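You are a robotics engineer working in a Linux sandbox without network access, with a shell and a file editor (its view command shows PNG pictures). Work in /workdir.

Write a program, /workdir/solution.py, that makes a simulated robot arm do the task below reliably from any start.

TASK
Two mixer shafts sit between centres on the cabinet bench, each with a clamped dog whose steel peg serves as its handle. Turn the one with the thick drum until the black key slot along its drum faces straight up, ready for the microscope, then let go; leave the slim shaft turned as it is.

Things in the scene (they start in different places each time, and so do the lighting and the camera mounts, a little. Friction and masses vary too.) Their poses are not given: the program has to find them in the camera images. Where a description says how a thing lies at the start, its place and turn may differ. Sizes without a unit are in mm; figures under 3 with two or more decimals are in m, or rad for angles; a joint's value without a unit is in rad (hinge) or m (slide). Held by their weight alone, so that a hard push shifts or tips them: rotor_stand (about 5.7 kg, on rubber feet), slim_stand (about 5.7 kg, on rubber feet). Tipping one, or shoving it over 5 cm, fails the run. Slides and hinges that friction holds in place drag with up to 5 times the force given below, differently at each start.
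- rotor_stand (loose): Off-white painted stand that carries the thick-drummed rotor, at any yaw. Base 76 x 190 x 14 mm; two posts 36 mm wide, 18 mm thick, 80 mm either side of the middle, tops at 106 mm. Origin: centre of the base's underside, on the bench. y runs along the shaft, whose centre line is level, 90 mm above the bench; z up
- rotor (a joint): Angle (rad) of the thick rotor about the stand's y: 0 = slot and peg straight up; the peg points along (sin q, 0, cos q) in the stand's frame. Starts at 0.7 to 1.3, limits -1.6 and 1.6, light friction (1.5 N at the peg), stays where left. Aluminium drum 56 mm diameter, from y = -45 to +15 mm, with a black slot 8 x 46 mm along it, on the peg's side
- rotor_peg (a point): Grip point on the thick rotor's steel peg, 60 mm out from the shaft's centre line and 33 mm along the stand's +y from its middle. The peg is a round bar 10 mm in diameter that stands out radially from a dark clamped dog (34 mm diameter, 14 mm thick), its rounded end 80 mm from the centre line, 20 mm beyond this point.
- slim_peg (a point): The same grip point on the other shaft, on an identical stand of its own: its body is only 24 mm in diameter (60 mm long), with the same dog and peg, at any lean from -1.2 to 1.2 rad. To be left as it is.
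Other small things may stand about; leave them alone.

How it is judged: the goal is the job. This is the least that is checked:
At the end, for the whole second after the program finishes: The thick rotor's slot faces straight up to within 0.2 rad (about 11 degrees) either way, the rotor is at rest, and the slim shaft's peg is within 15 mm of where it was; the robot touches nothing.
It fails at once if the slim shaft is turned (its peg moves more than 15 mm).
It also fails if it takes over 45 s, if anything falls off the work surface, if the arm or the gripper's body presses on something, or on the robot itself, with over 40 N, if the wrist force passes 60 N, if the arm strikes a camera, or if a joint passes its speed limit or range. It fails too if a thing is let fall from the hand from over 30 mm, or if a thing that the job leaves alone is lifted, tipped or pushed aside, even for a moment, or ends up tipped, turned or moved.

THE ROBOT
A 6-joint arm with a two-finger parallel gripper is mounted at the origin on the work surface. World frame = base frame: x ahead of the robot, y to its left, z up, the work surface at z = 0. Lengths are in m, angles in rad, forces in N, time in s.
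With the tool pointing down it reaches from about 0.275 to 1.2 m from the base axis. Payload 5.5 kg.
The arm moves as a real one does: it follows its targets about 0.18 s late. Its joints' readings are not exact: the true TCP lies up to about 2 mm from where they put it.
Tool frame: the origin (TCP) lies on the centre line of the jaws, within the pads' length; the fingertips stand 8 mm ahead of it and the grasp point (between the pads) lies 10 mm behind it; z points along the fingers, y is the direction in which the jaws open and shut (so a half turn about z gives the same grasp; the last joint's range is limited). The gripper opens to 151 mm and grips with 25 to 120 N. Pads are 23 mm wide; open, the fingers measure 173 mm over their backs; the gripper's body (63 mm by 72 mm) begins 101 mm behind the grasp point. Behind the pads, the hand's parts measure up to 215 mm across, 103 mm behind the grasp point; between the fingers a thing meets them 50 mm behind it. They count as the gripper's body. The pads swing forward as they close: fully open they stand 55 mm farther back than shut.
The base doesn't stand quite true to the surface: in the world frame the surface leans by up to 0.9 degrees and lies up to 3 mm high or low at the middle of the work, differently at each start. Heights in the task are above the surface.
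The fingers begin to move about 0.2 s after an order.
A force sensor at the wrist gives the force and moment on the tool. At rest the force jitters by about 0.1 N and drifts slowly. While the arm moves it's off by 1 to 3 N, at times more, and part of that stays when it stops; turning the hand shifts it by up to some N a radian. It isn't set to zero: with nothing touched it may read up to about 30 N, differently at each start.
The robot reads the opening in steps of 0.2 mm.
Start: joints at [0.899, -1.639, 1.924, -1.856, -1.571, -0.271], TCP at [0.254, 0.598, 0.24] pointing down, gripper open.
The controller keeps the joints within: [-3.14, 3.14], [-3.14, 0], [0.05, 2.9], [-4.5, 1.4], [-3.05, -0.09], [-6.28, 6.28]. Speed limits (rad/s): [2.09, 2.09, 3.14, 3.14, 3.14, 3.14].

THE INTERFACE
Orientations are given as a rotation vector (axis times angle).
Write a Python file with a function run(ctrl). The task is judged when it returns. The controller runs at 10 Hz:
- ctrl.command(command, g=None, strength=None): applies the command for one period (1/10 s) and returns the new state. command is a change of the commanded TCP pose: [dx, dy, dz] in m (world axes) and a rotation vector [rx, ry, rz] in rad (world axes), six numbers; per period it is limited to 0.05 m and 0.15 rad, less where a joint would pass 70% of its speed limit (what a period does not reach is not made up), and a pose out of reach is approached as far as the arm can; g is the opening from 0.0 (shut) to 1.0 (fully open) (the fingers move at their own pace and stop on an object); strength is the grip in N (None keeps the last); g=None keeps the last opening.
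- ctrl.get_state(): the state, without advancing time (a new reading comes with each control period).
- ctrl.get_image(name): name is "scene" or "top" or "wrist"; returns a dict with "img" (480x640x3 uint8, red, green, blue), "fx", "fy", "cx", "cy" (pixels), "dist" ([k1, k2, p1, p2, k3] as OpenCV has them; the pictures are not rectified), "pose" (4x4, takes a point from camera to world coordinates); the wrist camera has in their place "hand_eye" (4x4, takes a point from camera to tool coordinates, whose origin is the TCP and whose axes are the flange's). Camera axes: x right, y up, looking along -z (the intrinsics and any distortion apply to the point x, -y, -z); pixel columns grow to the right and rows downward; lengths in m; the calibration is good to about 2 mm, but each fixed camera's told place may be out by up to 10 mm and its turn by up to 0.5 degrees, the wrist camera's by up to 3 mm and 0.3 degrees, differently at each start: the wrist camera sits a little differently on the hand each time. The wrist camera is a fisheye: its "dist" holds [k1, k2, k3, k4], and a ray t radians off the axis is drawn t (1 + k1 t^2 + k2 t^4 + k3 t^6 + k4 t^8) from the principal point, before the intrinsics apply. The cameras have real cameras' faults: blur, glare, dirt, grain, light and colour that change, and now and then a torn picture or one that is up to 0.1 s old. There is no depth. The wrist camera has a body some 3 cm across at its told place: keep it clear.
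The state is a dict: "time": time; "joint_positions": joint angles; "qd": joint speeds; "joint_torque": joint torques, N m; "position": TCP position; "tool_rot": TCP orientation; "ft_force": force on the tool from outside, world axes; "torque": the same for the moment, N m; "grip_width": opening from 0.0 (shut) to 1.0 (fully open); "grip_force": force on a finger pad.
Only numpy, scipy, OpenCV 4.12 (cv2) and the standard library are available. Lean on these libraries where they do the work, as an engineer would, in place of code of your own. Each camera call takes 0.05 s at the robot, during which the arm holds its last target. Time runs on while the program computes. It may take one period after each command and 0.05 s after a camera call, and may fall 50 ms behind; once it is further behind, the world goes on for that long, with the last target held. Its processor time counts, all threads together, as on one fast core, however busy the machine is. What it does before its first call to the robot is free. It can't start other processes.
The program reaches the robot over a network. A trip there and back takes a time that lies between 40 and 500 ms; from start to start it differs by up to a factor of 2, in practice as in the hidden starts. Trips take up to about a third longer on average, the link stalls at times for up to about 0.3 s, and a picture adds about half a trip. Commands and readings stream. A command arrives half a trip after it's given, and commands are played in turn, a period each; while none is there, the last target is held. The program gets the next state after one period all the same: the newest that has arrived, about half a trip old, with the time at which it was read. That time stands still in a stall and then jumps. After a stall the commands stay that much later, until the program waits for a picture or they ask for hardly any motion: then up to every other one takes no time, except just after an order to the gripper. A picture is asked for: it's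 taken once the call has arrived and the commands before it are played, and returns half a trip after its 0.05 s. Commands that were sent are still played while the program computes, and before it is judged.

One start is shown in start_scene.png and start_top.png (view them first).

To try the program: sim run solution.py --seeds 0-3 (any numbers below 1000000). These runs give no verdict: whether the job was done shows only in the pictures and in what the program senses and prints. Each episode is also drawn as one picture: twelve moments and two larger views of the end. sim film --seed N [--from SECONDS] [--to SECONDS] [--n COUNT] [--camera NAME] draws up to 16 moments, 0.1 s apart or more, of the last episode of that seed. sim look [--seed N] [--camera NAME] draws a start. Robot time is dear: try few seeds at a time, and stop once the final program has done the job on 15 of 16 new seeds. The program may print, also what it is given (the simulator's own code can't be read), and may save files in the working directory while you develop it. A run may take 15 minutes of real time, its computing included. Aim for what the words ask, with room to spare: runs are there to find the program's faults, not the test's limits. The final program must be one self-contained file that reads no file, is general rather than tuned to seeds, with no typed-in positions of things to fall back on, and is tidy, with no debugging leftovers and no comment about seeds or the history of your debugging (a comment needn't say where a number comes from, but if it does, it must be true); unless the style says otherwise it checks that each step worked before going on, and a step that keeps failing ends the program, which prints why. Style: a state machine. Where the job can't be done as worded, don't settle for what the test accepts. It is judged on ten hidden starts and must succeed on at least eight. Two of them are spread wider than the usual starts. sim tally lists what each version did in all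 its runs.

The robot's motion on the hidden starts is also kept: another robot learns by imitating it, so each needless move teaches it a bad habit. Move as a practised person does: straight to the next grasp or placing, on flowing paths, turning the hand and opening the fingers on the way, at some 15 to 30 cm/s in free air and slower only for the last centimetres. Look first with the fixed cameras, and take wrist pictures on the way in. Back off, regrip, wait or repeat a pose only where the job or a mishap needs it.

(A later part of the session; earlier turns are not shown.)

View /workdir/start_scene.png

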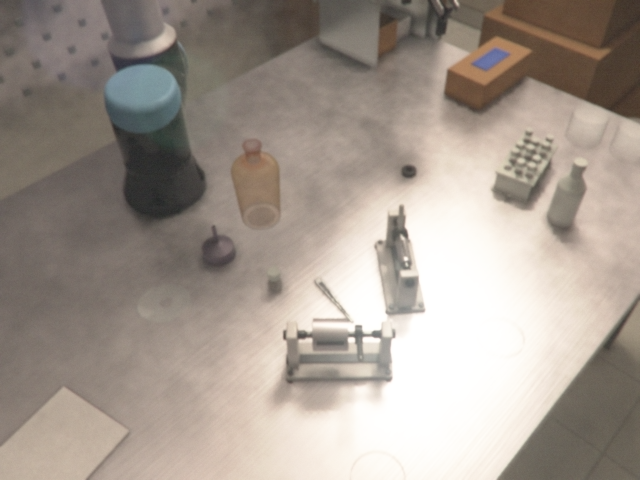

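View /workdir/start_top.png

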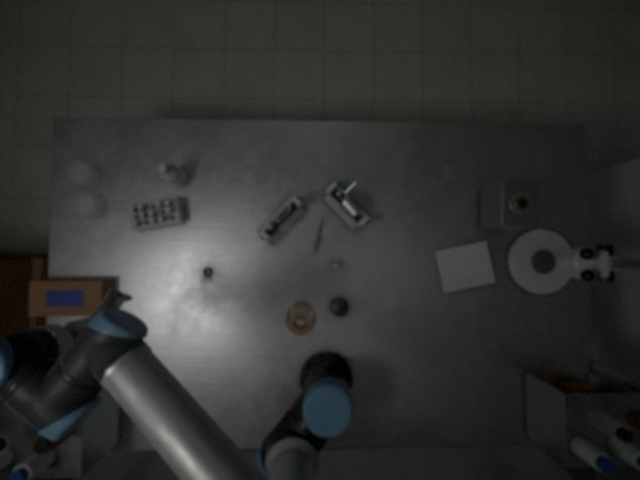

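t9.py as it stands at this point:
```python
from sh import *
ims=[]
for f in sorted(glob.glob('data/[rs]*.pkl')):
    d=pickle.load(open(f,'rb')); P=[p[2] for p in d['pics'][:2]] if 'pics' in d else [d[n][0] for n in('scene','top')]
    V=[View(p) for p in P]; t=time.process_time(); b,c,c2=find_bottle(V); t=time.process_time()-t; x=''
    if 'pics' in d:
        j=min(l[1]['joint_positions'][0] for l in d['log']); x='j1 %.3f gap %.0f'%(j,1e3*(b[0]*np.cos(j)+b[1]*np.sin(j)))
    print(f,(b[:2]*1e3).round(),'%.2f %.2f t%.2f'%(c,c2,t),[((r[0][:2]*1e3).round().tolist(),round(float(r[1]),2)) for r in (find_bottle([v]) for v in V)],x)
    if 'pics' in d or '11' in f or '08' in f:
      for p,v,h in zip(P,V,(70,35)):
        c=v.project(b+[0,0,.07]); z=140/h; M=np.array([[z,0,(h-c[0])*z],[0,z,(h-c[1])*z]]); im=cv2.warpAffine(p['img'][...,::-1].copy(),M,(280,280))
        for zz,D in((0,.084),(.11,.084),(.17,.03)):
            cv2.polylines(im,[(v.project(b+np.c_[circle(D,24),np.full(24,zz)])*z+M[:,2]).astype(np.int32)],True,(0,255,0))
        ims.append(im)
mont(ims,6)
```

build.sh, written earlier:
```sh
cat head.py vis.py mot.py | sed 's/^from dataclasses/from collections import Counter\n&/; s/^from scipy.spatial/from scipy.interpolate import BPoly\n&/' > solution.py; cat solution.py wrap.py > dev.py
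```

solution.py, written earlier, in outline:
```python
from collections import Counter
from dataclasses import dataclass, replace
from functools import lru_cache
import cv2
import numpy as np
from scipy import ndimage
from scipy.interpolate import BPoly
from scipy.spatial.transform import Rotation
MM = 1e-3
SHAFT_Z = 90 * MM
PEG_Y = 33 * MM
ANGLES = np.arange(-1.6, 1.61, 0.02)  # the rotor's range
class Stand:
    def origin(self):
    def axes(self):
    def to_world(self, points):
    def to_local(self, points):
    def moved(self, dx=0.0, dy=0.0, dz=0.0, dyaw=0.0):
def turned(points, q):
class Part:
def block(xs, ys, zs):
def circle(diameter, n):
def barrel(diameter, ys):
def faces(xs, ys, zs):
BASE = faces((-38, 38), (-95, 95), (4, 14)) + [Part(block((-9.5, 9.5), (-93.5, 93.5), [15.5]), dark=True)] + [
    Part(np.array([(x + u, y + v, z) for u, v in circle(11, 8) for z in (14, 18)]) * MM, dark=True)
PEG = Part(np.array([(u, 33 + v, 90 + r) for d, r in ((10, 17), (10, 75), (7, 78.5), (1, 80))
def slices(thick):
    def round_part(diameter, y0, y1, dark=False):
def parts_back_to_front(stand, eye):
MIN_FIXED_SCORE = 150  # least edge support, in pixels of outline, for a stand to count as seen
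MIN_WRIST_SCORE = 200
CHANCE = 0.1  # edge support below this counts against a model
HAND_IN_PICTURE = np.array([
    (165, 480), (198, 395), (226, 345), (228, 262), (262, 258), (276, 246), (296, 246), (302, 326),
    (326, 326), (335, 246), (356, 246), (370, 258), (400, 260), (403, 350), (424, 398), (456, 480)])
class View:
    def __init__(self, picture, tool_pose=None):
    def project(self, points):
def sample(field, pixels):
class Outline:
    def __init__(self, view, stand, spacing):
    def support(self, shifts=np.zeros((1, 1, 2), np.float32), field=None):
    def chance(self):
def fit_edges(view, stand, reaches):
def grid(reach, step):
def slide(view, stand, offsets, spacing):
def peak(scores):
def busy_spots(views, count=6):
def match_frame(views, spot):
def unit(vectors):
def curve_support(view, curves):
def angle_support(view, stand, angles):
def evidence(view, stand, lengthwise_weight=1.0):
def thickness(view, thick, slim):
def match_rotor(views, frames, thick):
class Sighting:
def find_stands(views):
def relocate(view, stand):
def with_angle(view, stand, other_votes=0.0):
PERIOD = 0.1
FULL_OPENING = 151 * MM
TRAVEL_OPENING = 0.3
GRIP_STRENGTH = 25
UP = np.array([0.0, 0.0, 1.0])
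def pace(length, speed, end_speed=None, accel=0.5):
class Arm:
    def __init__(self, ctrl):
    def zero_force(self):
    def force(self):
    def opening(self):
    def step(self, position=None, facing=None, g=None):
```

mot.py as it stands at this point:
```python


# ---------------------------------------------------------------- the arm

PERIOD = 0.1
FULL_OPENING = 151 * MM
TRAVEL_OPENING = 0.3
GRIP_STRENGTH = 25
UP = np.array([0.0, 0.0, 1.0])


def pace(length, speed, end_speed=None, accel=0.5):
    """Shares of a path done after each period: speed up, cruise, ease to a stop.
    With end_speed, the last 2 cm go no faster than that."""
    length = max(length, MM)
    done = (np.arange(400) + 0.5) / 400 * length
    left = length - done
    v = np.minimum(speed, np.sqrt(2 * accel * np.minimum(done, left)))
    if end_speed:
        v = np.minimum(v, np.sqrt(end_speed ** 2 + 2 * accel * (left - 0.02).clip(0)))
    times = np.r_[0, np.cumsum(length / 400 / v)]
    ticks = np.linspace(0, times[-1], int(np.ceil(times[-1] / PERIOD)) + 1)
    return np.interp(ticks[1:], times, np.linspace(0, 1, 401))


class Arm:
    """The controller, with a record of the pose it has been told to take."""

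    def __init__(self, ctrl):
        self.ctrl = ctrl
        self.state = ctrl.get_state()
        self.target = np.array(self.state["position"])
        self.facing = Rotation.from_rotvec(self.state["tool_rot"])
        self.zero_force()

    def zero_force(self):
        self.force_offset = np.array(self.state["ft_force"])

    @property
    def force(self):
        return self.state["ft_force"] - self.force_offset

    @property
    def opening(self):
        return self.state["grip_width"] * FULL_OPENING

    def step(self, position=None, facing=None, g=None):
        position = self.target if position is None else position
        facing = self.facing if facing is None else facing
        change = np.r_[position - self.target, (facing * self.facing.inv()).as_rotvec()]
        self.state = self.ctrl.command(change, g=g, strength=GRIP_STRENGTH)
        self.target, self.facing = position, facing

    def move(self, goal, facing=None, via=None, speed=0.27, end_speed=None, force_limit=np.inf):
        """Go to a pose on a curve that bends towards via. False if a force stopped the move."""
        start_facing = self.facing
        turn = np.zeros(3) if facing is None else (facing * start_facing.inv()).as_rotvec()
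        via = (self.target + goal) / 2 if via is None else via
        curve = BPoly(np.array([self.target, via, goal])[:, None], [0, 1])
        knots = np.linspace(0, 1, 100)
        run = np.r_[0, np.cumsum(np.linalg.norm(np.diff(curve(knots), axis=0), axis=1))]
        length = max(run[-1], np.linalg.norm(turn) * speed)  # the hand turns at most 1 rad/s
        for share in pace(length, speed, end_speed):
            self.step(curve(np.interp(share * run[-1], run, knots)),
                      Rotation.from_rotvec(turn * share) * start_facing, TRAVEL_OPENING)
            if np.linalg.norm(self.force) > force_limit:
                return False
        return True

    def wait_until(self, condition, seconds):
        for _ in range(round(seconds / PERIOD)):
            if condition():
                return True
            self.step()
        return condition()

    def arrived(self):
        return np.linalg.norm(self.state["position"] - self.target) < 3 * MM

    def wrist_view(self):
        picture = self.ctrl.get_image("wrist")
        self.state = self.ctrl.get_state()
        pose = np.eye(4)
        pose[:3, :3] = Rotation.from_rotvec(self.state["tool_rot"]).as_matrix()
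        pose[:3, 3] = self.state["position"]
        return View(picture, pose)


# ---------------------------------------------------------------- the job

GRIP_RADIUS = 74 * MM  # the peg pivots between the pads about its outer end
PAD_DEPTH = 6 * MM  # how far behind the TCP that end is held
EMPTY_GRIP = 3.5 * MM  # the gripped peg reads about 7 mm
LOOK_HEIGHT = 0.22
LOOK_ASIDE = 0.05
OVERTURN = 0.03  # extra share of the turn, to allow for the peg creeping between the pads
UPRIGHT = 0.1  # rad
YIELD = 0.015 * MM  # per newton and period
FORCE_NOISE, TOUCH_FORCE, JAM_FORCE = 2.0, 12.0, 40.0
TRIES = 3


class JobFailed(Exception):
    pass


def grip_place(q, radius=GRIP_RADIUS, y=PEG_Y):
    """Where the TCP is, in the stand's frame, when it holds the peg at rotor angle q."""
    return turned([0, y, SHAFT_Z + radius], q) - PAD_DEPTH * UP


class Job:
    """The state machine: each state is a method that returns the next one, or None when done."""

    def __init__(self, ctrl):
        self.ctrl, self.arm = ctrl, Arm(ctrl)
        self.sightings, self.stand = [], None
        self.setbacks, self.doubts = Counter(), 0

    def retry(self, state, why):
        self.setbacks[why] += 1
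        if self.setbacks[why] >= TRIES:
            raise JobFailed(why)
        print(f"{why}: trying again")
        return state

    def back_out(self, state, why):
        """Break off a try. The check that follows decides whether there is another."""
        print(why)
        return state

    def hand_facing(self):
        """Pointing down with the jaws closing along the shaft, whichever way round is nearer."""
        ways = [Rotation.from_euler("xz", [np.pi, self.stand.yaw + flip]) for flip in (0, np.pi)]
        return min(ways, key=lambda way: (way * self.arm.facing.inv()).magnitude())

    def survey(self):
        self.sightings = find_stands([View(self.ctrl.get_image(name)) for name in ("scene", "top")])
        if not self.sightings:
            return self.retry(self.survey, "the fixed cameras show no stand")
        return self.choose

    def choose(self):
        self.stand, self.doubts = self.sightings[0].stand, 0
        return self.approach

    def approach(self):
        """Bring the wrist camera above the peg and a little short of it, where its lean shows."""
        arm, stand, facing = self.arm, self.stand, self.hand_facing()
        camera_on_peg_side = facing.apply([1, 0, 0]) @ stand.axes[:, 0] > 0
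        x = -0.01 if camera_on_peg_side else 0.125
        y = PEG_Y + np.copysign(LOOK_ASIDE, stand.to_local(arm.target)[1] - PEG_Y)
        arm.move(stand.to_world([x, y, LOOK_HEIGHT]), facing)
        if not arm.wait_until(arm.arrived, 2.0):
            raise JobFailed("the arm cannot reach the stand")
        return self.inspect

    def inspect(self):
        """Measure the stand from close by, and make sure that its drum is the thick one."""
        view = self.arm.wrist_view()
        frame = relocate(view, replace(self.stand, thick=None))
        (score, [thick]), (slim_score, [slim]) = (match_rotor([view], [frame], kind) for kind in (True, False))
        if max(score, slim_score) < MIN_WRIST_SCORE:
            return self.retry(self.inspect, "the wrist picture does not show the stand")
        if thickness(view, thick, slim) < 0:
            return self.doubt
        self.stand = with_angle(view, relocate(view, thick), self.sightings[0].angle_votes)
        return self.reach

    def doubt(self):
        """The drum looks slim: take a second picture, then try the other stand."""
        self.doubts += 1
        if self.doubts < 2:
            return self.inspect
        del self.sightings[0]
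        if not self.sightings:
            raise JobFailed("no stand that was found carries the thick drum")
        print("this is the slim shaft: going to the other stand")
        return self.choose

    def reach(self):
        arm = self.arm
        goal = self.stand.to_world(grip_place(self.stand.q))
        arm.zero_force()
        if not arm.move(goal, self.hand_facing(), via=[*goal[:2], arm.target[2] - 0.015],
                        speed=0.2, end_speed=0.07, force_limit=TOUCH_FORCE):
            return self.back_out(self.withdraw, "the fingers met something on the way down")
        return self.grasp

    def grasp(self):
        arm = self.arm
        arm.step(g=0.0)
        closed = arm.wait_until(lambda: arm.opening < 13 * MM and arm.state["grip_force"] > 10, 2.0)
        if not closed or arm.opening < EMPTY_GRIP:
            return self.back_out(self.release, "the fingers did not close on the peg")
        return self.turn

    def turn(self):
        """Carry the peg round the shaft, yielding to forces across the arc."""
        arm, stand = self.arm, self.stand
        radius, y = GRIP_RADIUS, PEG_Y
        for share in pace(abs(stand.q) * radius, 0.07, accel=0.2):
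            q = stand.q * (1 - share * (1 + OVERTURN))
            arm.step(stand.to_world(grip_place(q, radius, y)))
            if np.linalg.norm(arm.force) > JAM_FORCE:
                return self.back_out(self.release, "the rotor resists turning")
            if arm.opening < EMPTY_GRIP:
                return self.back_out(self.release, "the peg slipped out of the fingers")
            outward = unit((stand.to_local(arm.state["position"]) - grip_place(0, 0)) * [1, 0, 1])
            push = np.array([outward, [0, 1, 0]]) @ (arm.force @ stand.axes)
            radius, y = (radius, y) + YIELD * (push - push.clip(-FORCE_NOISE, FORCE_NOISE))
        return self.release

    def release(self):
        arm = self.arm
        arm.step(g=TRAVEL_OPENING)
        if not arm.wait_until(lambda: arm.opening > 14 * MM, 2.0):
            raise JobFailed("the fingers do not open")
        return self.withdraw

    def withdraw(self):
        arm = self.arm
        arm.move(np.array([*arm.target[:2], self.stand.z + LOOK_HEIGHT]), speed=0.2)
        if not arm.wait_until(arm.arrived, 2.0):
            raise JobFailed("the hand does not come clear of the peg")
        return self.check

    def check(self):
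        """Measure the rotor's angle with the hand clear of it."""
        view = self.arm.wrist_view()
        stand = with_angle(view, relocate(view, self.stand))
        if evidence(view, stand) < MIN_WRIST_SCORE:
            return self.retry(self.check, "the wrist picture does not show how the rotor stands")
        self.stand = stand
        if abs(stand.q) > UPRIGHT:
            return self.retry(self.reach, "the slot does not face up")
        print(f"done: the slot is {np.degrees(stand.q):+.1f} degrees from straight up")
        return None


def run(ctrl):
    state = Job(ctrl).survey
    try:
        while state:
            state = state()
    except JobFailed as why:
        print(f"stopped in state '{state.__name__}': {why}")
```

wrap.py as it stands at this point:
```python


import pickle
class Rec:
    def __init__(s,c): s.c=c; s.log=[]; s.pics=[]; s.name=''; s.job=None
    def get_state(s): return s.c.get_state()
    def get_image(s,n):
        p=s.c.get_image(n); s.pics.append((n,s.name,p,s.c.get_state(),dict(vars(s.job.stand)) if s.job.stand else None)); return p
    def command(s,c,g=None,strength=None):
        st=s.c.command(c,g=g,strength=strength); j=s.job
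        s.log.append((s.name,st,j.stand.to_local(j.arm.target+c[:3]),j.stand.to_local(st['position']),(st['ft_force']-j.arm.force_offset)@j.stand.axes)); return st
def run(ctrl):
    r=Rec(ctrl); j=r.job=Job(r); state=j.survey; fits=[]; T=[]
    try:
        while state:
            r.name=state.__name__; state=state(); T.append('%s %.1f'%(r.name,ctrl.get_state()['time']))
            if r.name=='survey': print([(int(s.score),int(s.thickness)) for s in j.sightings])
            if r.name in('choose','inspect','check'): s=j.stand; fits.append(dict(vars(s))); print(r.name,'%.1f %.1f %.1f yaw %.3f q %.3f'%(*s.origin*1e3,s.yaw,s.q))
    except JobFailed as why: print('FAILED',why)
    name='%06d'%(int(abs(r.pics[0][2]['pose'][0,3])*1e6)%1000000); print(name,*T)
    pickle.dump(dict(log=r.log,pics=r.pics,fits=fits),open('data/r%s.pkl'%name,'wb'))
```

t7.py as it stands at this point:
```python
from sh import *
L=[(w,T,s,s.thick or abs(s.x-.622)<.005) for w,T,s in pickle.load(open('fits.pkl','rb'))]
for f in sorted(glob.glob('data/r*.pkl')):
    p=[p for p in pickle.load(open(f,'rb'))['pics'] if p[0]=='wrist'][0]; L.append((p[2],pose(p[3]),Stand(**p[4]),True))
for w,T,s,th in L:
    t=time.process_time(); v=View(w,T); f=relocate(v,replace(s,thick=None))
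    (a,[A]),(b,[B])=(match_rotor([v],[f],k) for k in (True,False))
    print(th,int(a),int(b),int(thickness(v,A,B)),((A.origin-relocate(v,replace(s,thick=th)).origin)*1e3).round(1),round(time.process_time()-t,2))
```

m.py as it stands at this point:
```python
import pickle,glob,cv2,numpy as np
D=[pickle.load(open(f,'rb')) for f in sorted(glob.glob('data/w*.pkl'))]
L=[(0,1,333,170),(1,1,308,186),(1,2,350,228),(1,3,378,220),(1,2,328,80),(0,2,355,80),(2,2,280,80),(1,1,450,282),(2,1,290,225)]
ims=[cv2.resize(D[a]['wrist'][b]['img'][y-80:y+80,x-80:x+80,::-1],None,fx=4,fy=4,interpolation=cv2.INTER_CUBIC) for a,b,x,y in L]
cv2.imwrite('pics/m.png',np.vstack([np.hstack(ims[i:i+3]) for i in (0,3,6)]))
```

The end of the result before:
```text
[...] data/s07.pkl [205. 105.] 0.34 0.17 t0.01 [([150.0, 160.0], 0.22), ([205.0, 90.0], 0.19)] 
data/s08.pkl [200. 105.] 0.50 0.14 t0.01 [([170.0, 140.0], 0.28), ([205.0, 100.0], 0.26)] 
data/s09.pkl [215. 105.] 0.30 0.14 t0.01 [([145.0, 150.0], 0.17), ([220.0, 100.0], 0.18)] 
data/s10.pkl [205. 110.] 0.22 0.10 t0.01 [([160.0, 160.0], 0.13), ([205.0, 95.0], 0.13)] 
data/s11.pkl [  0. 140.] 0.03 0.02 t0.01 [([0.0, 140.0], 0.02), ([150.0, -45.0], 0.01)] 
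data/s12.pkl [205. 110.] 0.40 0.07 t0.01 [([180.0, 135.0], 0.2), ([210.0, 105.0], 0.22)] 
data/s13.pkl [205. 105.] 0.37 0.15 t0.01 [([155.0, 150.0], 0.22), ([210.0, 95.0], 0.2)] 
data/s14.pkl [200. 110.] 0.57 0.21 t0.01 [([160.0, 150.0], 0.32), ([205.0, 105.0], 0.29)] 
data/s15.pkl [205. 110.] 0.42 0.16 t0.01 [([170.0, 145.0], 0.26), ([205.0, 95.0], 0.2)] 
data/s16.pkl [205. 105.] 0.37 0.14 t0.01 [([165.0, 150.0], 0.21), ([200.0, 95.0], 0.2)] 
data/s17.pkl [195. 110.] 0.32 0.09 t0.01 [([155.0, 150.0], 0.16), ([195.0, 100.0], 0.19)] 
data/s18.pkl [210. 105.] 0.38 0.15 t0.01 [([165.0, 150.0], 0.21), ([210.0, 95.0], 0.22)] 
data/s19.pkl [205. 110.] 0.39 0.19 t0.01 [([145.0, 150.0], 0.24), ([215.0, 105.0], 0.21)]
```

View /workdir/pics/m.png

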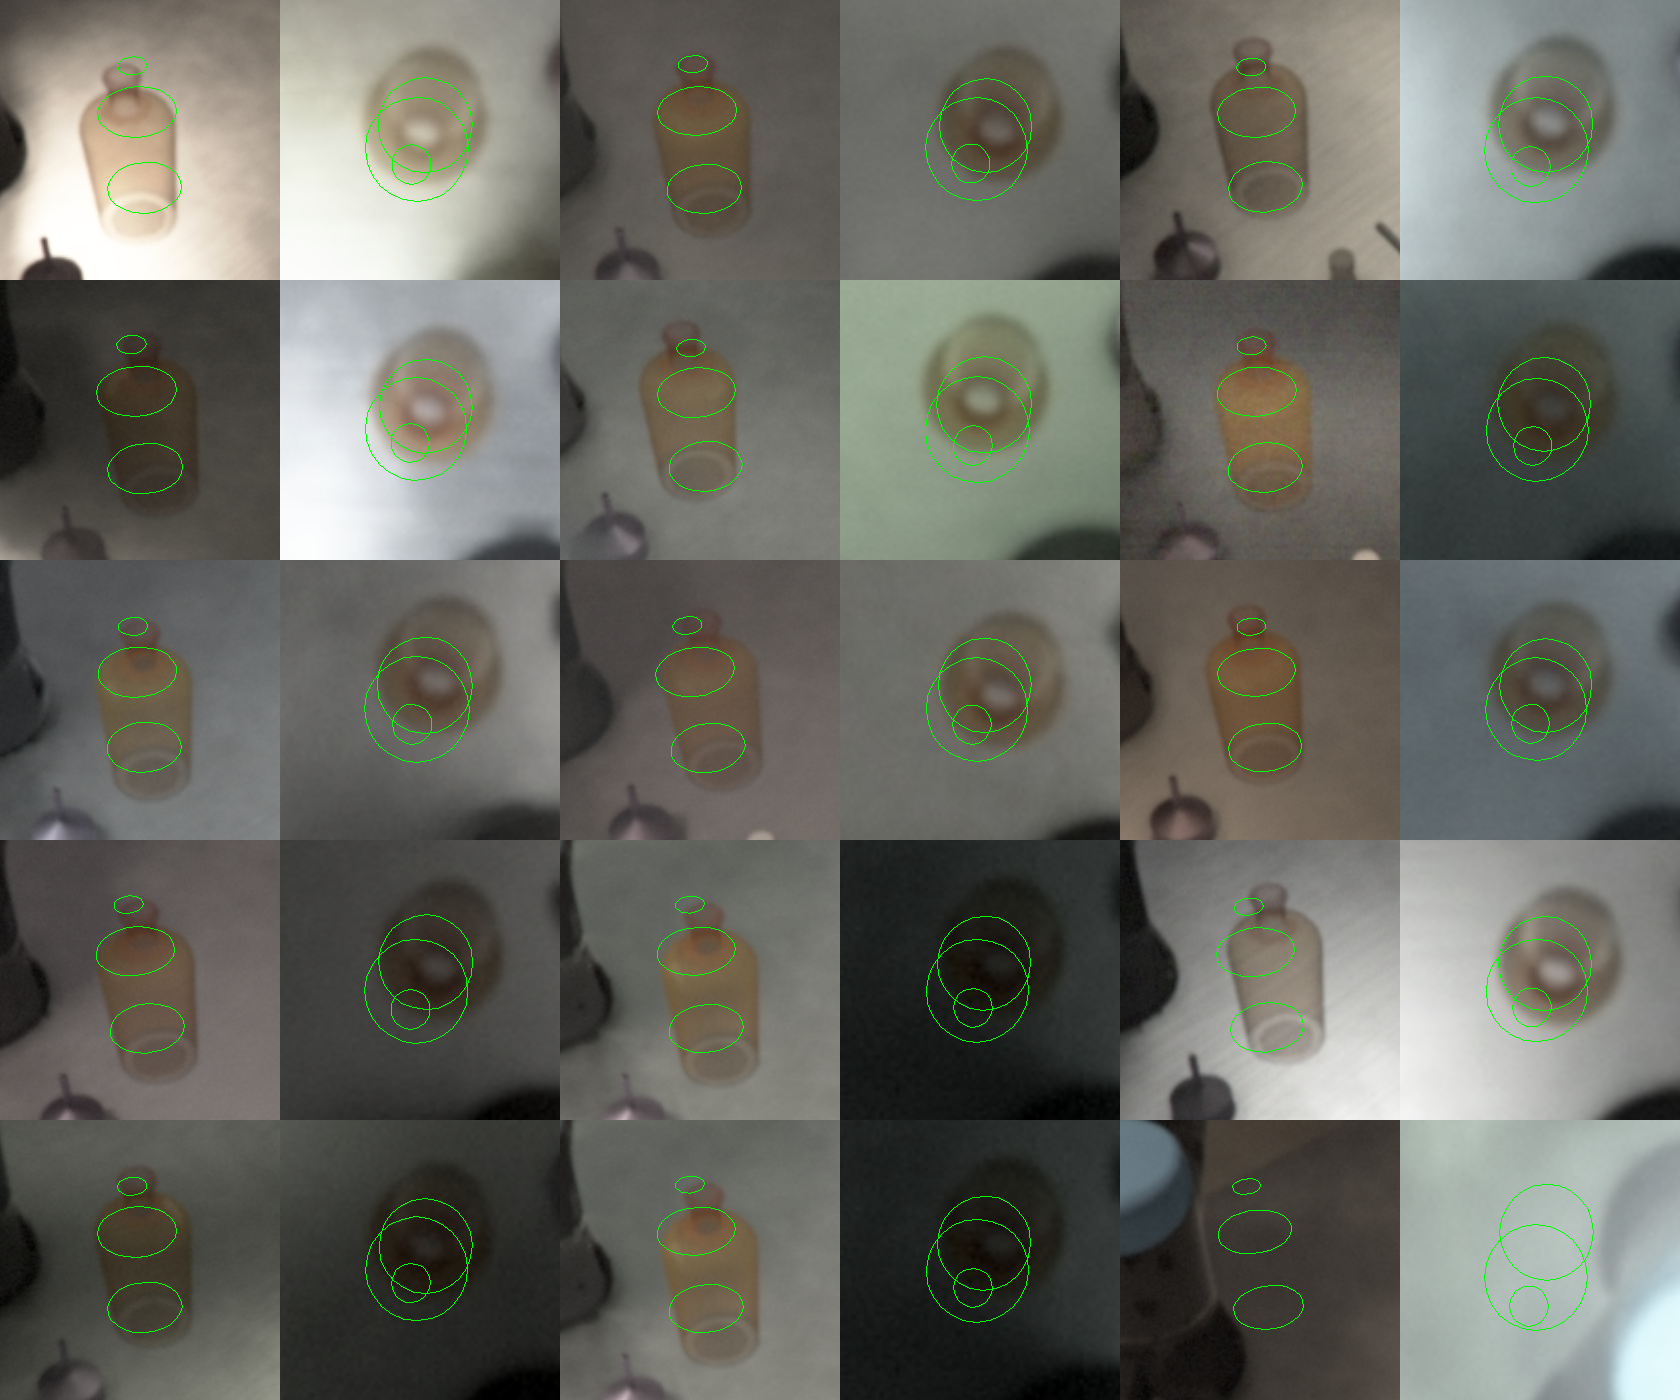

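```bash
cd /workdir; export OMP_NUM_THREADS=1; sed -i 's/\[0.02, 0.05, 0.08\]/[0.06, 0.09, 0.12]/; s/BOTTLE_RADIUS = 42/BOTTLE_RADIUS = 48/' vis.py; python3 t9.py | sed 's/\[(.*)\]//' 
python3 - <<'E'
def rep(a,b):
    global s
    assert a in s,a; s=s.replace(a,b)
s=open('vis.py').read()
s=s[:s.index("    return places[np.argmax(contrast)], ")]+"    return places[np.argmax(contrast)] if contrast.max() > 0.1 else None\n"
open('vis.py','w').write(s)
s=open('mot.py').read()
rep('''UP = np.array([0.0, 0.0, 1.0])
''','''UP = np.array([0.0, 0.0, 1.0])
HAND_LENGTH = 0.391  # from the wrist's centre to the TCP
WRIST_OFFSET = 0.174  # the wrist's centre lies this far left of where the base joint points


def base_angle(position, facing):
    """The first joint's angle for a TCP pose."""
    x, y, _ = position - facing.apply([0, 0, HAND_LENGTH])
    return np.arctan2(y, x) - np.arcsin(min(WRIST_OFFSET / np.hypot(x, y), 1))


def least_base_angle(thing, room):
    """The shoulder juts out to the left, so it sweeps forward as the arm swings right.
    This is the first joint's angle at which its axis has just so much room to a thing."""
    x, y, _ = thing
    return np.arctan2(y, x) - np.arccos(min(room / np.hypot(x, y), 1))
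''')
rep('''LOOK_ASIDE = 0.05
''','''LOOK_ASIDE = 0.05
SHOULDER_ROOM = 0.118  # from the shoulder's axis to the bottle's; they touch at about 0.1
LEANS = np.radians(np.arange(0, 41, 2))
''')
i=s.index('    def hand_facing'); j=s.index('    def survey')
s=s[:i]+'''    def look_place(self, facing):
        """Where the wrist camera is above the peg and a little short of it, so that the peg's
        angle shows, and the fingers hide nothing."""
        stand = self.stand
        camera_side, _, pointing = facing.as_matrix().T
        short = np.copysign(LOOK_ASIDE, stand.to_local(self.arm.target)[1] - PEG_Y)
        back = 0.01 if camera_side @ stand.axes[:, 0] > 0 else 0.125
        aim = stand.to_world([0, PEG_Y + short, SHAFT_Z]) - back * camera_side
        return aim + pointing * (stand.z + LOOK_HEIGHT - aim[2]) / pointing[2]

    def plan_hand(self, looking, least_lean=0.0):
        """(lean, facing): jaws closing along the shaft, whichever way round is handier. The
        hand points down, or leans as far as it must to keep the shoulder off the bottle."""
        stand = self.stand
        left = np.array([-np.sin(self.swing_limit), np.cos(self.swing_limit), 0])
        way = unit(stand.axes @ (left @ stand.axes * [1, 0.5, 0]))  # rather about the shaft than along it
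        grips = [stand.to_world(grip_place(q)) for q in (0, stand.q)]
        plans = []
        for flip in (1, -1):
            for lean in LEANS[LEANS >= least_lean]:
                pointing = -UP * np.cos(lean) - way * np.sin(lean)
                side = unit(np.cross(flip * stand.axes[:, 1], pointing))
                facing = Rotation.from_matrix(np.c_[side, np.cross(pointing, side), pointing])
                places = grips + [self.look_place(facing)] if looking else grips
                if min(base_angle(place, facing) for place in places) >= self.swing_limit:
                    plans.append((lean, facing))
                    break
        if not plans:
            raise JobFailed("the peg cannot be reached without the shoulder nearing the bottle")
        return min(plans, key=lambda plan: 3 * plan[0] + (plan[1] * self.arm.facing.inv()).magnitude())

'''+s[j:]
rep('''        self.sightings = find_stands([View(self.ctrl.get_image(name)) for name in ("scene", "top")])
''','''        views = [View(self.ctrl.get_image(name)) for name in ("scene", "top")]
        self.sightings, bottle = find_stands(views), find_bottle(views)
        if bottle is not None:
            self.swing_limit = least_base_angle(bottle, SHOULDER_ROOM)
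''')
rep("        self.setbacks, self.doubts =","        self.swing_limit, self.lean = -np.pi, 0.0\n        self.setbacks, self.doubts =")
i=s.index('        """Bring the wrist camera'); j=s.index('        if not arm.wait_until(arm.arrived, 2.0):\n            raise JobFailed("the arm cannot')
s=s[:i]+'''        arm = self.arm
        self.lean, facing = self.plan_hand(looking=True)
        arm.move(self.look_place(facing), facing)
'''+s[j:]
rep('''        if not arm.move(goal, self.hand_facing(), via=[*goal[:2], arm.target[2] - 0.015],
                        speed=0.2, end_speed=0.07, force_limit=TOUCH_FORCE):''','''        self.lean, facing = self.plan_hand(looking=False, least_lean=self.lean)
        via = goal - facing.apply([0, 0, 0.85 * (arm.target[2] - goal[2])])
        if not arm.move(goal, facing, via, speed=0.2, end_speed=0.07, force_limit=TOUCH_FORCE):''')
rep('''        arm.move(np.array([*arm.target[:2], self.stand.z + LOOK_HEIGHT]), speed=0.2)''','''        arm.move(self.drawn_back(arm.target, arm.facing), speed=0.2)''')
rep('''        camera_side, _, pointing = facing.as_matrix().T
''','''        camera_side = facing.apply([1, 0, 0])
''')
rep('''        aim = stand.to_world([0, PEG_Y + short, SHAFT_Z]) - back * camera_side
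        return aim + pointing * (stand.z + LOOK_HEIGHT - aim[2]) / pointing[2]
''','''        return self.drawn_back(stand.to_world([0, PEG_Y + short, SHAFT_Z]) - back * camera_side, facing)
''')
rep('''    def look_place''','''    def drawn_back(self, place, facing):
        """A place moved back along the fingers, up to the height for looking."""
        pointing = facing.apply([0, 0, 1])
        return place + pointing * (self.stand.z + LOOK_HEIGHT - place[2]) / pointing[2]

    def look_place''')
rep('''        arm.move(self.drawn_back(arm.target, arm.facing), speed=0.2)''','''        camera_side = arm.facing.apply([1, 0, 0])
        hidden = max((arm.target - self.stand.to_world([0, PEG_Y, SHAFT_Z])) @ camera_side, 0)
        arm.move(self.drawn_back(arm.target - hidden * camera_side, arm.facing), speed=0.2)''')
rep('''    def withdraw(self):
''','''    def withdraw(self):
        """Draw the hand off the peg, to where the fingers do not hide the drum."""
''')
open('mot.py','w').write(s)
s=open('wrap.py').read()
rep("    name='%06d'","    print('lean',round(np.degrees(j.lean)),'dir',(-j.arm.facing.apply([0,0,1])@j.stand.axes).round(2),'limit %.3f min j1 %.3f'%(j.swing_limit,min([l[1]['joint_positions'][0] for l in r.log]+[9])))\n    name='%06d'")
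open('wrap.py','w').write(s)
E
sh build.sh
cat > t10.py <<'E'
from solution import *
import pickle,glob
e=[]
for f in glob.glob('data/r*.pkl'):
    d=pickle.load(open(f,'rb'))
    e+=[base_angle(l[1]['position'],Rotation.from_rotvec(l[1]['tool_rot']))-l[1]['joint_positions'][0] for l in d['log']]
print('j1 model err',np.abs(e).max())
S0=d['log'][0][1]
class C:
    def __init__(s): s.s=dict(S0); s.j=[]; s.z=[]
    def get_state(s): return s.s
    def command(s,c,g=None,strength=None):
        r=Rotation.from_rotvec(c[3:])*Rotation.from_rotvec(s.s['tool_rot'])
        s.s={**s.s,'position':s.s['position']+c[:3],'tool_rot':r.as_rotvec(),'grip_force':25}
        if g is not None: s.s['grip_width']=max(g,.05)
        s.j.append(base_angle(s.s['position'],r)); return s.s
rng=np.random.default_rng(0)
for name,xr,yr in(('usual',(.47,.63),(-.28,-.08)),('wide',(.40,.7),(-.36,-.2))):
  R=[];fail=0
  for k in range(200):
    c=C(); j=Job(c); j.swing_limit=least_base_angle([.22,.095,0],SHOULDER_ROOM)
    j.stand=Stand(rng.uniform(*xr),rng.uniform(*yr),0,rng.uniform(0,6.28),rng.uniform(.7,1.3),True)
    try:
        for f in(j.approach,j.reach,j.grasp,j.turn,j.release,j.withdraw): f()
    except JobFailed: fail+=1; continue
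    p=j.arm.facing.apply([0,0,1])@j.stand.axes
    R.append((np.degrees(j.lean),abs(np.degrees(np.arcsin(p[1]))),min(c.j)-j.swing_limit))
  print(name,j.swing_limit,'fail',fail,'\n',np.percentile(R,[0,25,50,75,90,100],axis=0).round(3).T)
E
python3 t10.py
```

```text
data/r002252.pkl [220. 100.] 0.26 0.04 t0.01  j1 -0.721 gap 99
data/r009181.pkl [220. 100.] 0.44 0.08 t0.01  j1 -0.074 gap 212
data/r011274.pkl [215. 100.] 0.26 0.10 t0.01  j1 -0.281 gap 179
data/r012296.pkl [220. 100.] 0.41 0.09 t0.01  j1 -0.828 gap 75
data/r020232.pkl [215. 105.] 0.38 0.13 t0.01  j1 -0.712 gap 94
data/r022177.pkl [215. 105.] 0.59 0.10 t0.01  j1 -0.516 gap 135
data/r031165.pkl [215.  95.] 0.46 0.07 t0.01  j1 -0.693 gap 105
data/r038619.pkl [215. 100.] 0.39 0.07 t0.01  j1 -0.689 gap 102
data/r039243.pkl [220. 100.] 0.46 0.12 t0.01  j1 -0.159 gap 201
data/r045186.pkl [210. 100.] 0.42 0.06 t0.01  j1 -0.111 gap 198
data/r051370.pkl [215. 100.] 0.52 0.08 t0.01  j1 0.170 gap 229
data/r051607.pkl [220.  90.] 0.24 0.06 t0.01  j1 0.081 gap 227
data/r995736.pkl [215.  90.] 0.47 0.08 t0.01  j1 -0.607 gap 125
data/s00.pkl [215. 100.] 0.26 0.10 t0.01  
data/s01.pkl [220. 100.] 0.45 0.09 t0.01  
data/s02.pkl [215. 105.] 0.24 0.06 t0.01  
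data/s03.pkl [220.  95.] 0.41 0.07 t0.01  
data/s04.pkl [205. 100.] 0.41 0.11 t0.01  
data/s05.pkl [215.  90.] 0.37 0.06 t0.01  
data/s06.pkl [210.  95.] 0.33 0.08 t0.01  
data/s07.pkl [215. 100.] 0.38 0.09 t0.01  
data/s08.pkl [215. 100.] 0.52 0.08 t0.01  
data/s09.pkl [225. 100.] 0.33 0.09 t0.01  
data/s10.pkl [220. 100.] 0.24 0.07 t0.01  
data/s11.pkl [  0. 140.] 0.04 0.02 t0.01  
data/s12.pkl [220. 100.] 0.41 0.09 t0.01  
data/s13.pkl [220. 100.] 0.40 0.07 t0.01  
data/s14.pkl [215. 105.] 0.59 0.10 t0.01  
data/s15.pkl [220. 100.] 0.44 0.08 t0.01  
data/s16.pkl [215. 100.] 0.39 0.07 t0.01  
data/s17.pkl [205. 105.] 0.33 0.06 t0.01  
data/s18.pkl [220. 100.] 0.41 0.09 t0.01  
data/s19.pkl [215. 100.] 0.42 0.11 t0.01  
j1 model err 4.0281202905584346e-06
usual -0.6483022257216466 fail 0 
 [[0.0000e+00 0.0000e+00 4.0000e+00 1.0000e+01 1.6000e+01 2.6000e+01]
 [0.0000e+00 0.0000e+00 5.8400e-01 3.5490e+00 7.3420e+00 1.9112e+01]
 [0.0000e+00 1.0000e-02 1.9000e-02 4.5000e-02 1.2500e-01 2.5900e-01]]
wide -0.6483022257216466 fail 1 
 [[ 0.0000e+00  1.0000e+01  1.6000e+01  2.4000e+01  3.0000e+01  4.0000e+01]
 [ 0.0000e+00  1.6600e+00  5.5610e+00  1.1063e+01  1.6325e+01  2.9898e+01]
 [-3.0000e-03  6.0000e-03  1.2000e-02  1.8000e-02  2.2000e-02  1.5700e-01]]
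```

```bash
cd /workdir; sed -i 's/SHOULDER_ROOM = 0.118\(.*\)about 0.1$/SHOULDER_ROOM = 0.115\1about 0.09/' mot.py; grep -n 'SHOULDER_ROOM =' mot.py; sh build.sh; sim run dev.py --seeds 18,2004,2015 | grep -v drawn; sed 's/SHOULDER_ROOM = 0.115/SHOULDER_ROOM = 0.15/' dev.py > lean.py; sim run lean.py --seeds 101,103,106,2004; sim tally | tail -2
```

```text
111:SHOULDER_ROOM = 0.115  # from the shoulder's axis to the bottle's; they touch at about 0.09
seed 18: ran (11.9 s, 1.05 s of it while the program computed)
  peaks (forces smoothed over 0.04 s; joint_speed as a share of its limit): {'wrist_N': 10.31, 'joint_speed': 0.27}
  printed:
    [(580, 131), (541, -94)]
    choose 544.4 -241.1 -0.0 yaw 3.922 q 0.799
    inspect 538.4 -250.6 5.0 yaw 3.937 q 0.786
    done: the slot is +1.2 degrees from straight up
    check 538.5 -250.5 5.7 yaw 3.935 q 0.021
    lean 20 dir [-0.34 -0.02  0.94] limit -0.648 min j1 -0.623
    012296 survey 1.1 choose 1.1 approach 5.5 inspect 5.9 reach 7.0 grasp 7.6 turn 8.8 release 9.2 withdraw 10.3 check 10.6
seed 2004: ran (12.55 s, 1.2 s of it while the program computed)
  peaks (forces smoothed over 0.04 s; joint_speed as a share of its limit): {'wrist_N': 12.88, 'joint_speed': 0.31}
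  printed:
    [(358, 28), (464, -85)]
    choose 489.5 -223.9 0.0 yaw 0.961 q 0.939
    inspect 479.5 -224.1 -1.0 yaw 0.982 q 0.967
    done: the slot is -0.6 degrees from straight up
    check 478.8 -223.5 -0.3 yaw 0.986 q -0.010
    lean 10 dir [ 0.17 -0.01  0.98] limit -0.648 min j1 -0.646
    010346 survey 1.4 choose 1.4 approach 5.4 inspect 5.9 reach 7.1 grasp 7.8 turn 9.2 release 9.7 withdraw 10.8 check 11.2
seed 2015: ran (12.39 s, 1.22 s of it while the program computed)
  peaks (forces smoothed over 0.04 s; joint_speed as a share of its limit): {'wrist_N': 18.06, 'joint_speed': 0.31}
  printed:
    [(534, 24), (565, -25)]
    choose 504.3 -220.6 -0.0 yaw 2.529 q 0.985
    inspect 508.0 -223.7 2.9 yaw 2.559 q 1.260
    done: the slot is -3.9 degrees from straight up
    check 508.0 -223.4 2.0 yaw 2.566 q -0.067
    lean 14 dir [-0.03 -0.24  0.97] limit -0.644 min j1 -0.624
    033825 survey 1.3 choose 1.3 approach 5.2 inspect 5.6 reach 7.0 grasp 7.6 turn 9.3 release 9.7 withdraw 10.8 check 11.1
3 run
seed 101: ran (12.84 s, 1.06 s of it while the program computed)
  peaks (forces smoothed over 0.04 s; joint_speed as a share of its limit): {'wrist_N': 9.29, 'joint_speed': 0.22}
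  printed:
    [(604, 65), (616, -56)]
    choose 565.0 -268.9 -0.0 yaw 0.042 q 0.797
    inspect 564.1 -269.8 3.3 yaw 0.070 q 0.810
    done: the slot is -2.6 degrees from straight up
    check 563.2 -270.0 3.9 yaw 0.081 q -0.046
    lean 22 dir [0.29 0.24 0.93] limit -0.463 min j1 -0.459
    031165 survey 1.3 choose 1.3 approach 5.4 inspect 5.8 reach 7.1 grasp 7.8 turn 8.8 release 9.7 withdraw 11.1 check 11.5
seed 103: ran (12.28 s, 1.06 s of it while the program computed)
  peaks (forces smoothed over 0.04 s; joint_speed as a share of its limit): {'wrist_N': 23.36, 'joint_speed': 0.2}
  printed:
    [(545, 52), (462, -92)]
    choose 559.0 -234.0 -0.0 yaw 1.968 q 0.650
    inspect 564.2 -220.8 -0.6 yaw 1.975 q 0.952
    done: the slot is -2.3 degrees from straight up
    check 563.3 -220.5 -1.7 yaw 1.974 q -0.040
    lean 26 dir [ 0.38 -0.23  0.9 ] limit -0.475 min j1 -0.434
    002252 survey 1.1 choose 1.1 approach 5.1 inspect 5.5 reach 6.7 grasp 7.4 turn 8.8 release 9.4 withdraw 10.6 check 10.9
seed 106: ran (11.31 s, 1.07 s of it while the program computed)
  peaks (forces smoothed over 0.04 s; joint_speed as a share of its limit): {'wrist_N': 12.02, 'joint_speed': 0.24}
  printed:
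    [(742, 72), (566, -40)]
    choose 544.4 -206.7 -0.0 yaw 5.994 q 0.666
    inspect 545.7 -203.3 -2.8 yaw 6.006 q 0.694
    done: the slot is +2.1 degrees from straight up
    check 544.2 -202.5 -2.8 yaw 6.002 q 0.037
    lean 12 dir [0.08 0.19 0.98] limit -0.475 min j1 -0.464
    995736 survey 1.1 choose 1.1 approach 5.0 inspect 5.4 reach 6.6 grasp 7.2 turn 8.3 release 8.7 withdraw 9.7 check 10.0
seed 2004: ran (12.65 s, 1.2 s of it while the program computed)
  peaks (forces smoothed over 0.04 s; joint_speed as a share of its limit): {'wrist_N': 14.43, 'joint_speed': 0.24}
  printed:
    [(358, 28), (464, -85)]
    choose 489.5 -223.9 0.0 yaw 0.961 q 0.939
    inspect 479.7 -223.3 -0.2 yaw 0.988 q 0.939
    done: the slot is -0.5 degrees from straight up
    check 478.1 -223.4 -0.7 yaw 0.994 q -0.009
    lean 24 dir [0.41 0.02 0.91] limit -0.475 min j1 -0.460
    010346 survey 1.4 choose 1.4 approach 5.4 inspect 5.9 reach 7.1 grasp 7.8 turn 9.2 release 9.7 withdraw 10.9 check 11.3
seed 101 drawn, picture: /workdir/pics/film_62_101.png
seed 103 drawn, picture: /workdir/pics/film_62_103.png
seed 106 drawn, picture: /workdir/pics/film_62_106.png
seed 2004 drawn, picture: /workdir/pics/film_62_2004.png
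4 run
version 10, lean.py: 4 runs, on seeds 101,103,106,2004; peak wrist force 23 N, highest fall 0 mm, largest shift of a thing to be left alone 0 mm
The program as it stands hasn't run.
```

```bash
cd /workdir; grep -niE 'seed|pickle|open\(|debug' solution.py; sed -n '/^BOTTLE_RADIUS/,/^# ---/p' solution.py; sim run solution.py --seeds 3000-3015 | grep -v -e printed -e drawn | sed 's/(forces.*limit)//'; sim tally | tail -3
python3 - <<'E'
import cv2,glob,numpy as np
A=[]
for s in range(3000,3016):
    f=cv2.imread(glob.glob(f'pics/film_*_{s}.png')[0])
    a=cv2.resize(f[850:930,250:350],(300,240),interpolation=cv2.INTER_CUBIC)
    b=cv2.resize(np.hstack([f[50:225,50:250],f[500:675,950:1150]]),(550,240),interpolation=cv2.INTER_CUBIC); cv2.putText(b,str(s),(5,20),0,.6,(0,0,255),2); A.append(np.hstack([b,a]))
cv2.imwrite('pics/m.png',np.vstack([np.hstack(A[i:i+2]) for i in range(0,16,2)]))
E
```

View /workdir/pics/m.png

```text
BOTTLE_RADIUS = 48 * MM


def find_bottle(views):
    """Where an amber bottle stands near the arm's base, or None."""
    places = grid(0.34, 0.005).reshape(-1, 3)
    places = places[(places[:, 0] > 0) & (np.abs(np.linalg.norm(places, axis=1) - 0.24) < 0.1)]
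    spine = places[:, None] + np.outer([0.06, 0.09, 0.12], [0, 0, 1])
    contrast = 0
    for view in views:
        pixels = view.project(spine)
        size = view.focal[0] * BOTTLE_RADIUS / np.linalg.norm(places.mean(0) - view.eye)
        blobs = cv2.GaussianBlur(view.warmth, (0, 0), 0.6 * size) - cv2.blur(view.warmth, (int(6 * size),) * 2)
        contrast = contrast + sample(blobs, pixels).mean(1)
    return places[np.argmax(contrast)] if contrast.max() > 0.1 else None


# ---------------------------------------------------------------- the arm
seed 3000: ran (12.36 s, 1.26 s of it while the program computed)
  peaks : {'wrist_N': 15.86, 'joint_speed': 0.28}
    done: the slot is -0.6 degrees from straight up
seed 3001: ran (12.71 s, 1.28 s of it while the program computed)
  peaks : {'wrist_N': 19.63, 'joint_speed': 0.29}
    done: the slot is -2.5 degrees from straight up
seed 3002: ran (12.37 s, 1.22 s of it while the program computed)
  peaks : {'wrist_N': 8.77, 'joint_speed': 0.34}
    done: the slot is +1.5 degrees from straight up
seed 3003: ran (11.62 s, 1.25 s of it while the program computed)
  peaks : {'wrist_N': 12.17, 'joint_speed': 0.22}
    done: the slot is +0.5 degrees from straight up
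seed 3004: ran (10.92 s, 1.17 s of it while the program computed)
  peaks : {'wrist_N': 10.8, 'joint_speed': 0.22}
    done: the slot is -0.2 degrees from straight up
seed 3005: ran (12.26 s, 1.17 s of it while the program computed)
  peaks : {'wrist_N': 8.79, 'joint_speed': 0.38}
    done: the slot is -0.1 degrees from straight up
seed 3006: ran (13.93 s, 1.51 s of it while the program computed)
  peaks : {'wrist_N': 24.68, 'joint_speed': 0.24}
    done: the slot is +4.5 degrees from straight up
seed 3007: ran (11.96 s, 1.02 s of it while the program computed)
  peaks : {'wrist_N': 11.23, 'joint_speed': 0.35}
    done: the slot is -2.7 degrees from straight up
seed 3008: ran (10.66 s, 1.14 s of it while the program computed)
  peaks : {'wrist_N': 28.35, 'joint_speed': 0.32}
    done: the slot is -0.8 degrees from straight up
seed 3009: ran (11.22 s, 1.19 s of it while the program computed)
  peaks : {'wrist_N': 12.01, 'joint_speed': 0.24}
    done: the slot is -0.2 degrees from straight up
seed 3010: ran (12.36 s, 1.18 s of it while the program computed)
  peaks : {'wrist_N': 12.76, 'joint_speed': 0.29}
    done: the slot is +1.3 degrees from straight up
seed 3011: ran (11.11 s, 1.27 s of it while the program computed)
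  peaks : {'wrist_N': 10.5, 'joint_speed': 0.19}
    done: the slot is -0.2 degrees from straight up
seed 3012: ran (12.43 s, 1.26 s of it while the program computed)
  peaks : {'wrist_N': 16.69, 'joint_speed': 0.24}
    done: the slot is -4.7 degrees from straight up
seed 3013: ran (11.75 s, 1.17 s of it while the program computed)
  peaks : {'wrist_N': 11.1, 'joint_speed': 0.3}
    done: the slot is -0.6 degrees from straight up
seed 3014: ran (11.97 s, 1.24 s of it while the program computed)
  peaks : {'wrist_N': 21.22, 'joint_speed': 0.29}
    done: the slot is -2.8 degrees from straight up
seed 3015: ran (11.93 s, 1.15 s of it while the program computed)
  peaks : {'wrist_N': 10.76, 'joint_speed': 0.29}
    done: the slot is -2.7 degrees from straight up
16 run
version 9, dev.py: 3 runs, on seeds 18,2004,2015; peak wrist force 18 N, highest fall 0 mm, largest shift of a thing to be left alone 0 mm
version 10, lean.py: 4 runs, on seeds 101,103,106,2004; peak wrist force 23 N, highest fall 0 mm, largest shift of a thing to be left alone 0 mm
version 11, solution.py as it stands: 16 runs, on seeds 3000-3015; peak wrist force 28 N, highest fall 0 mm, largest shift of a thing to be left alone 0 mm
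```

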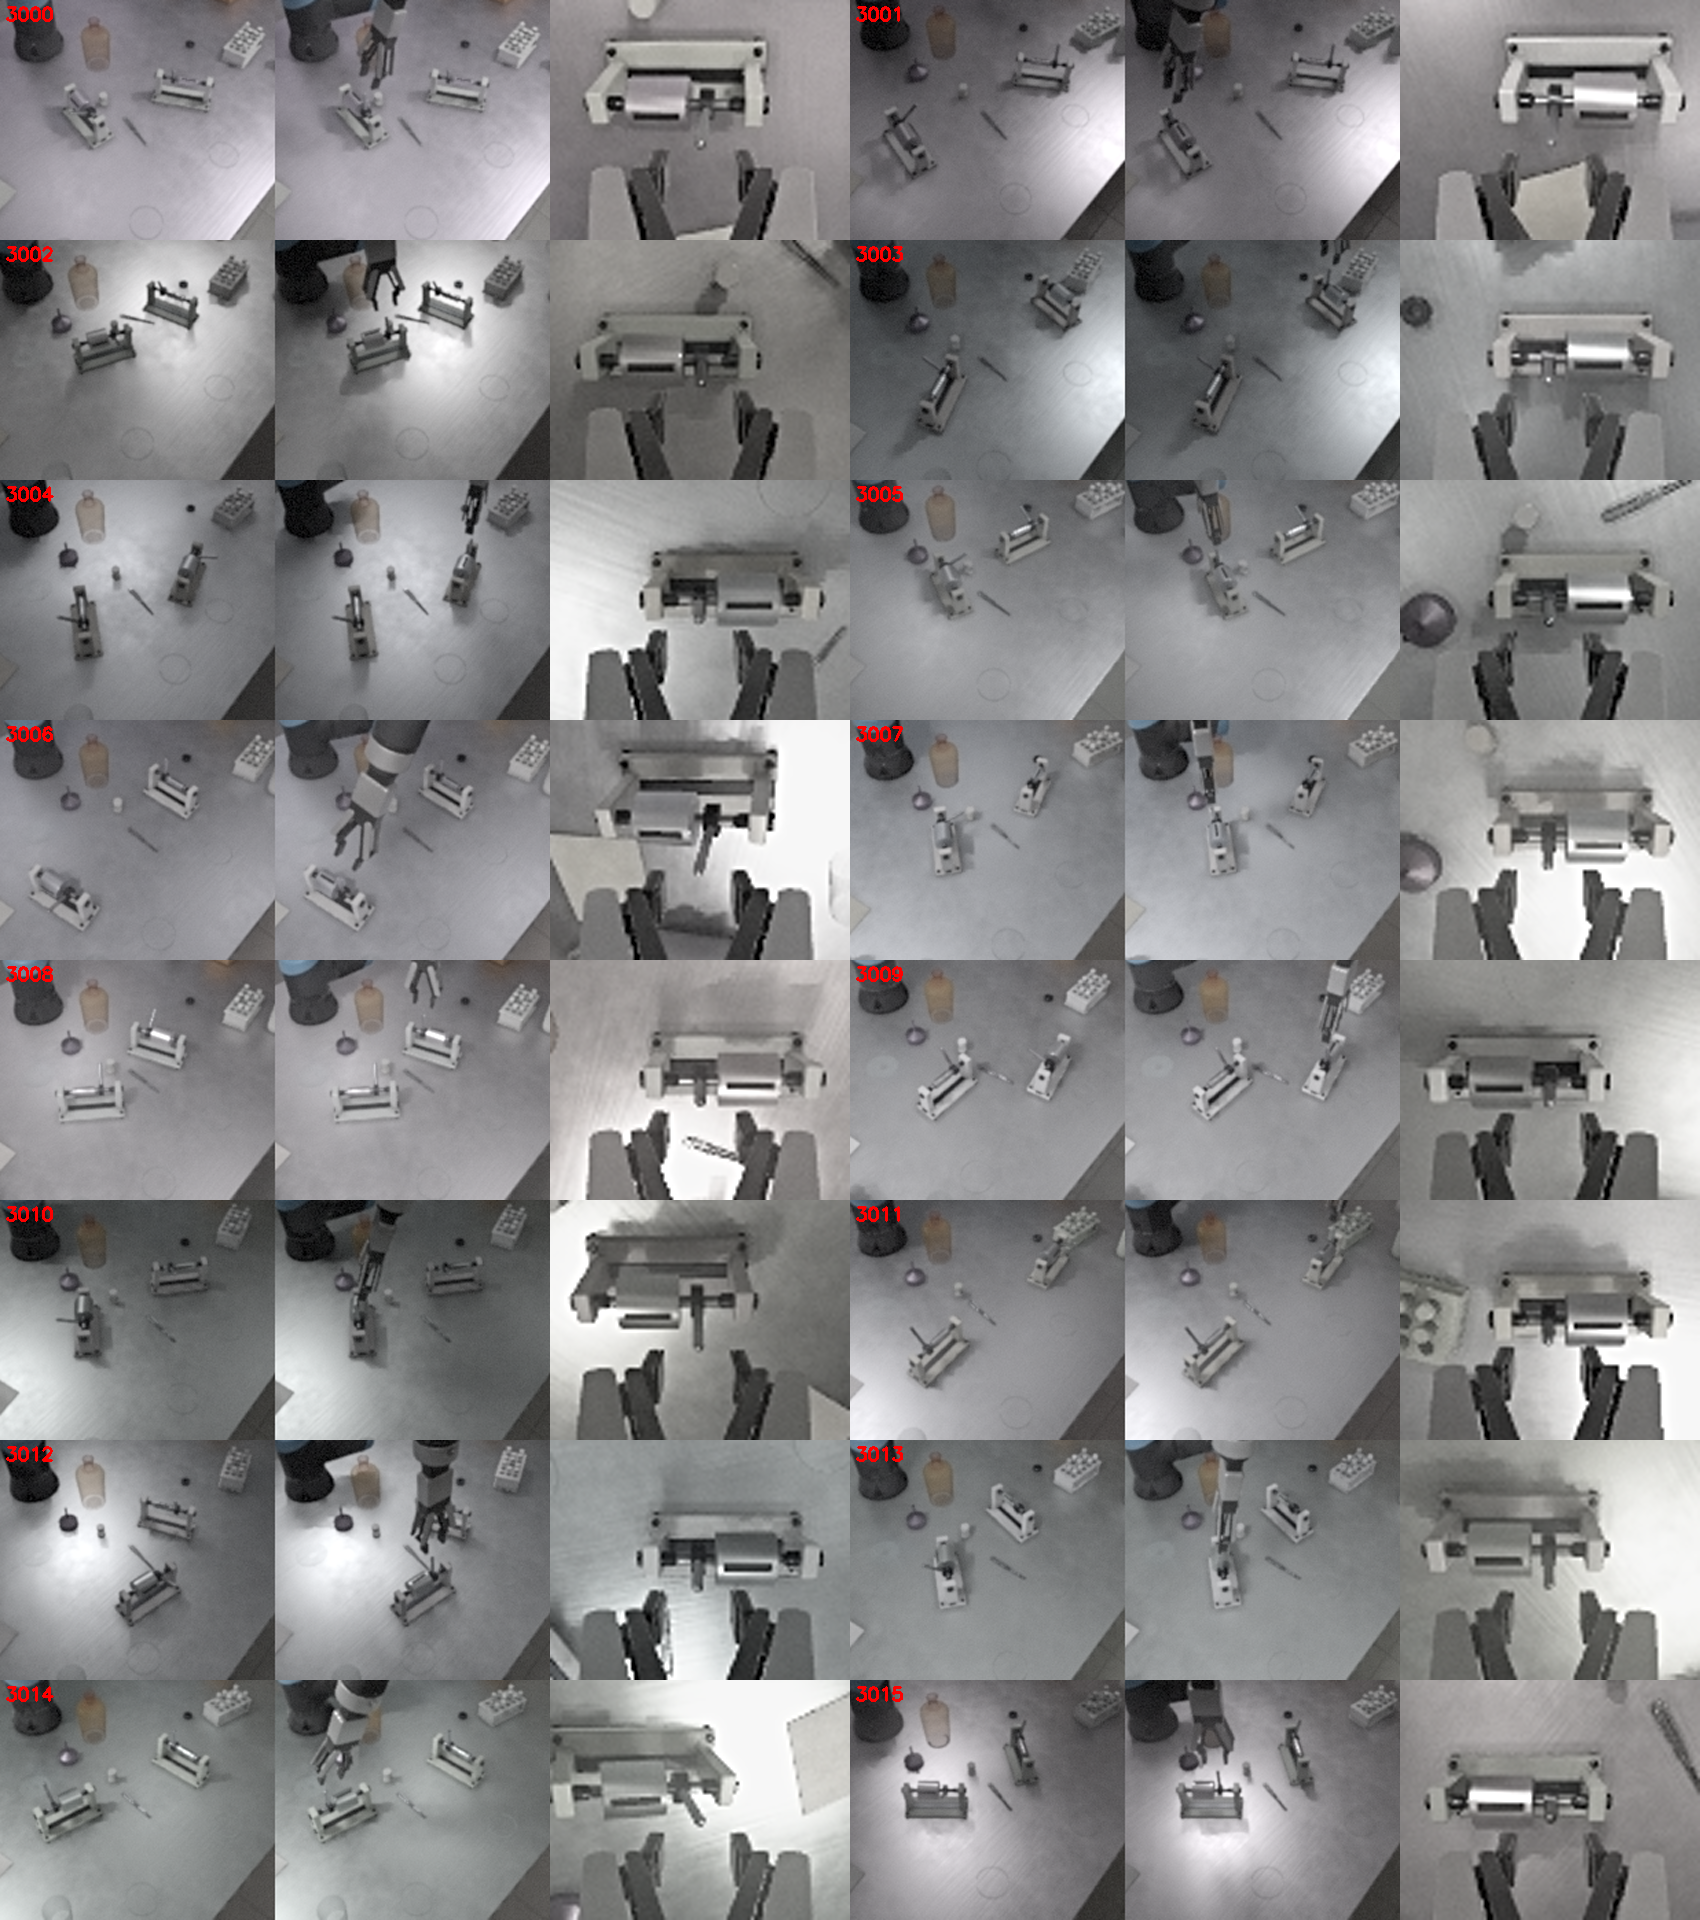

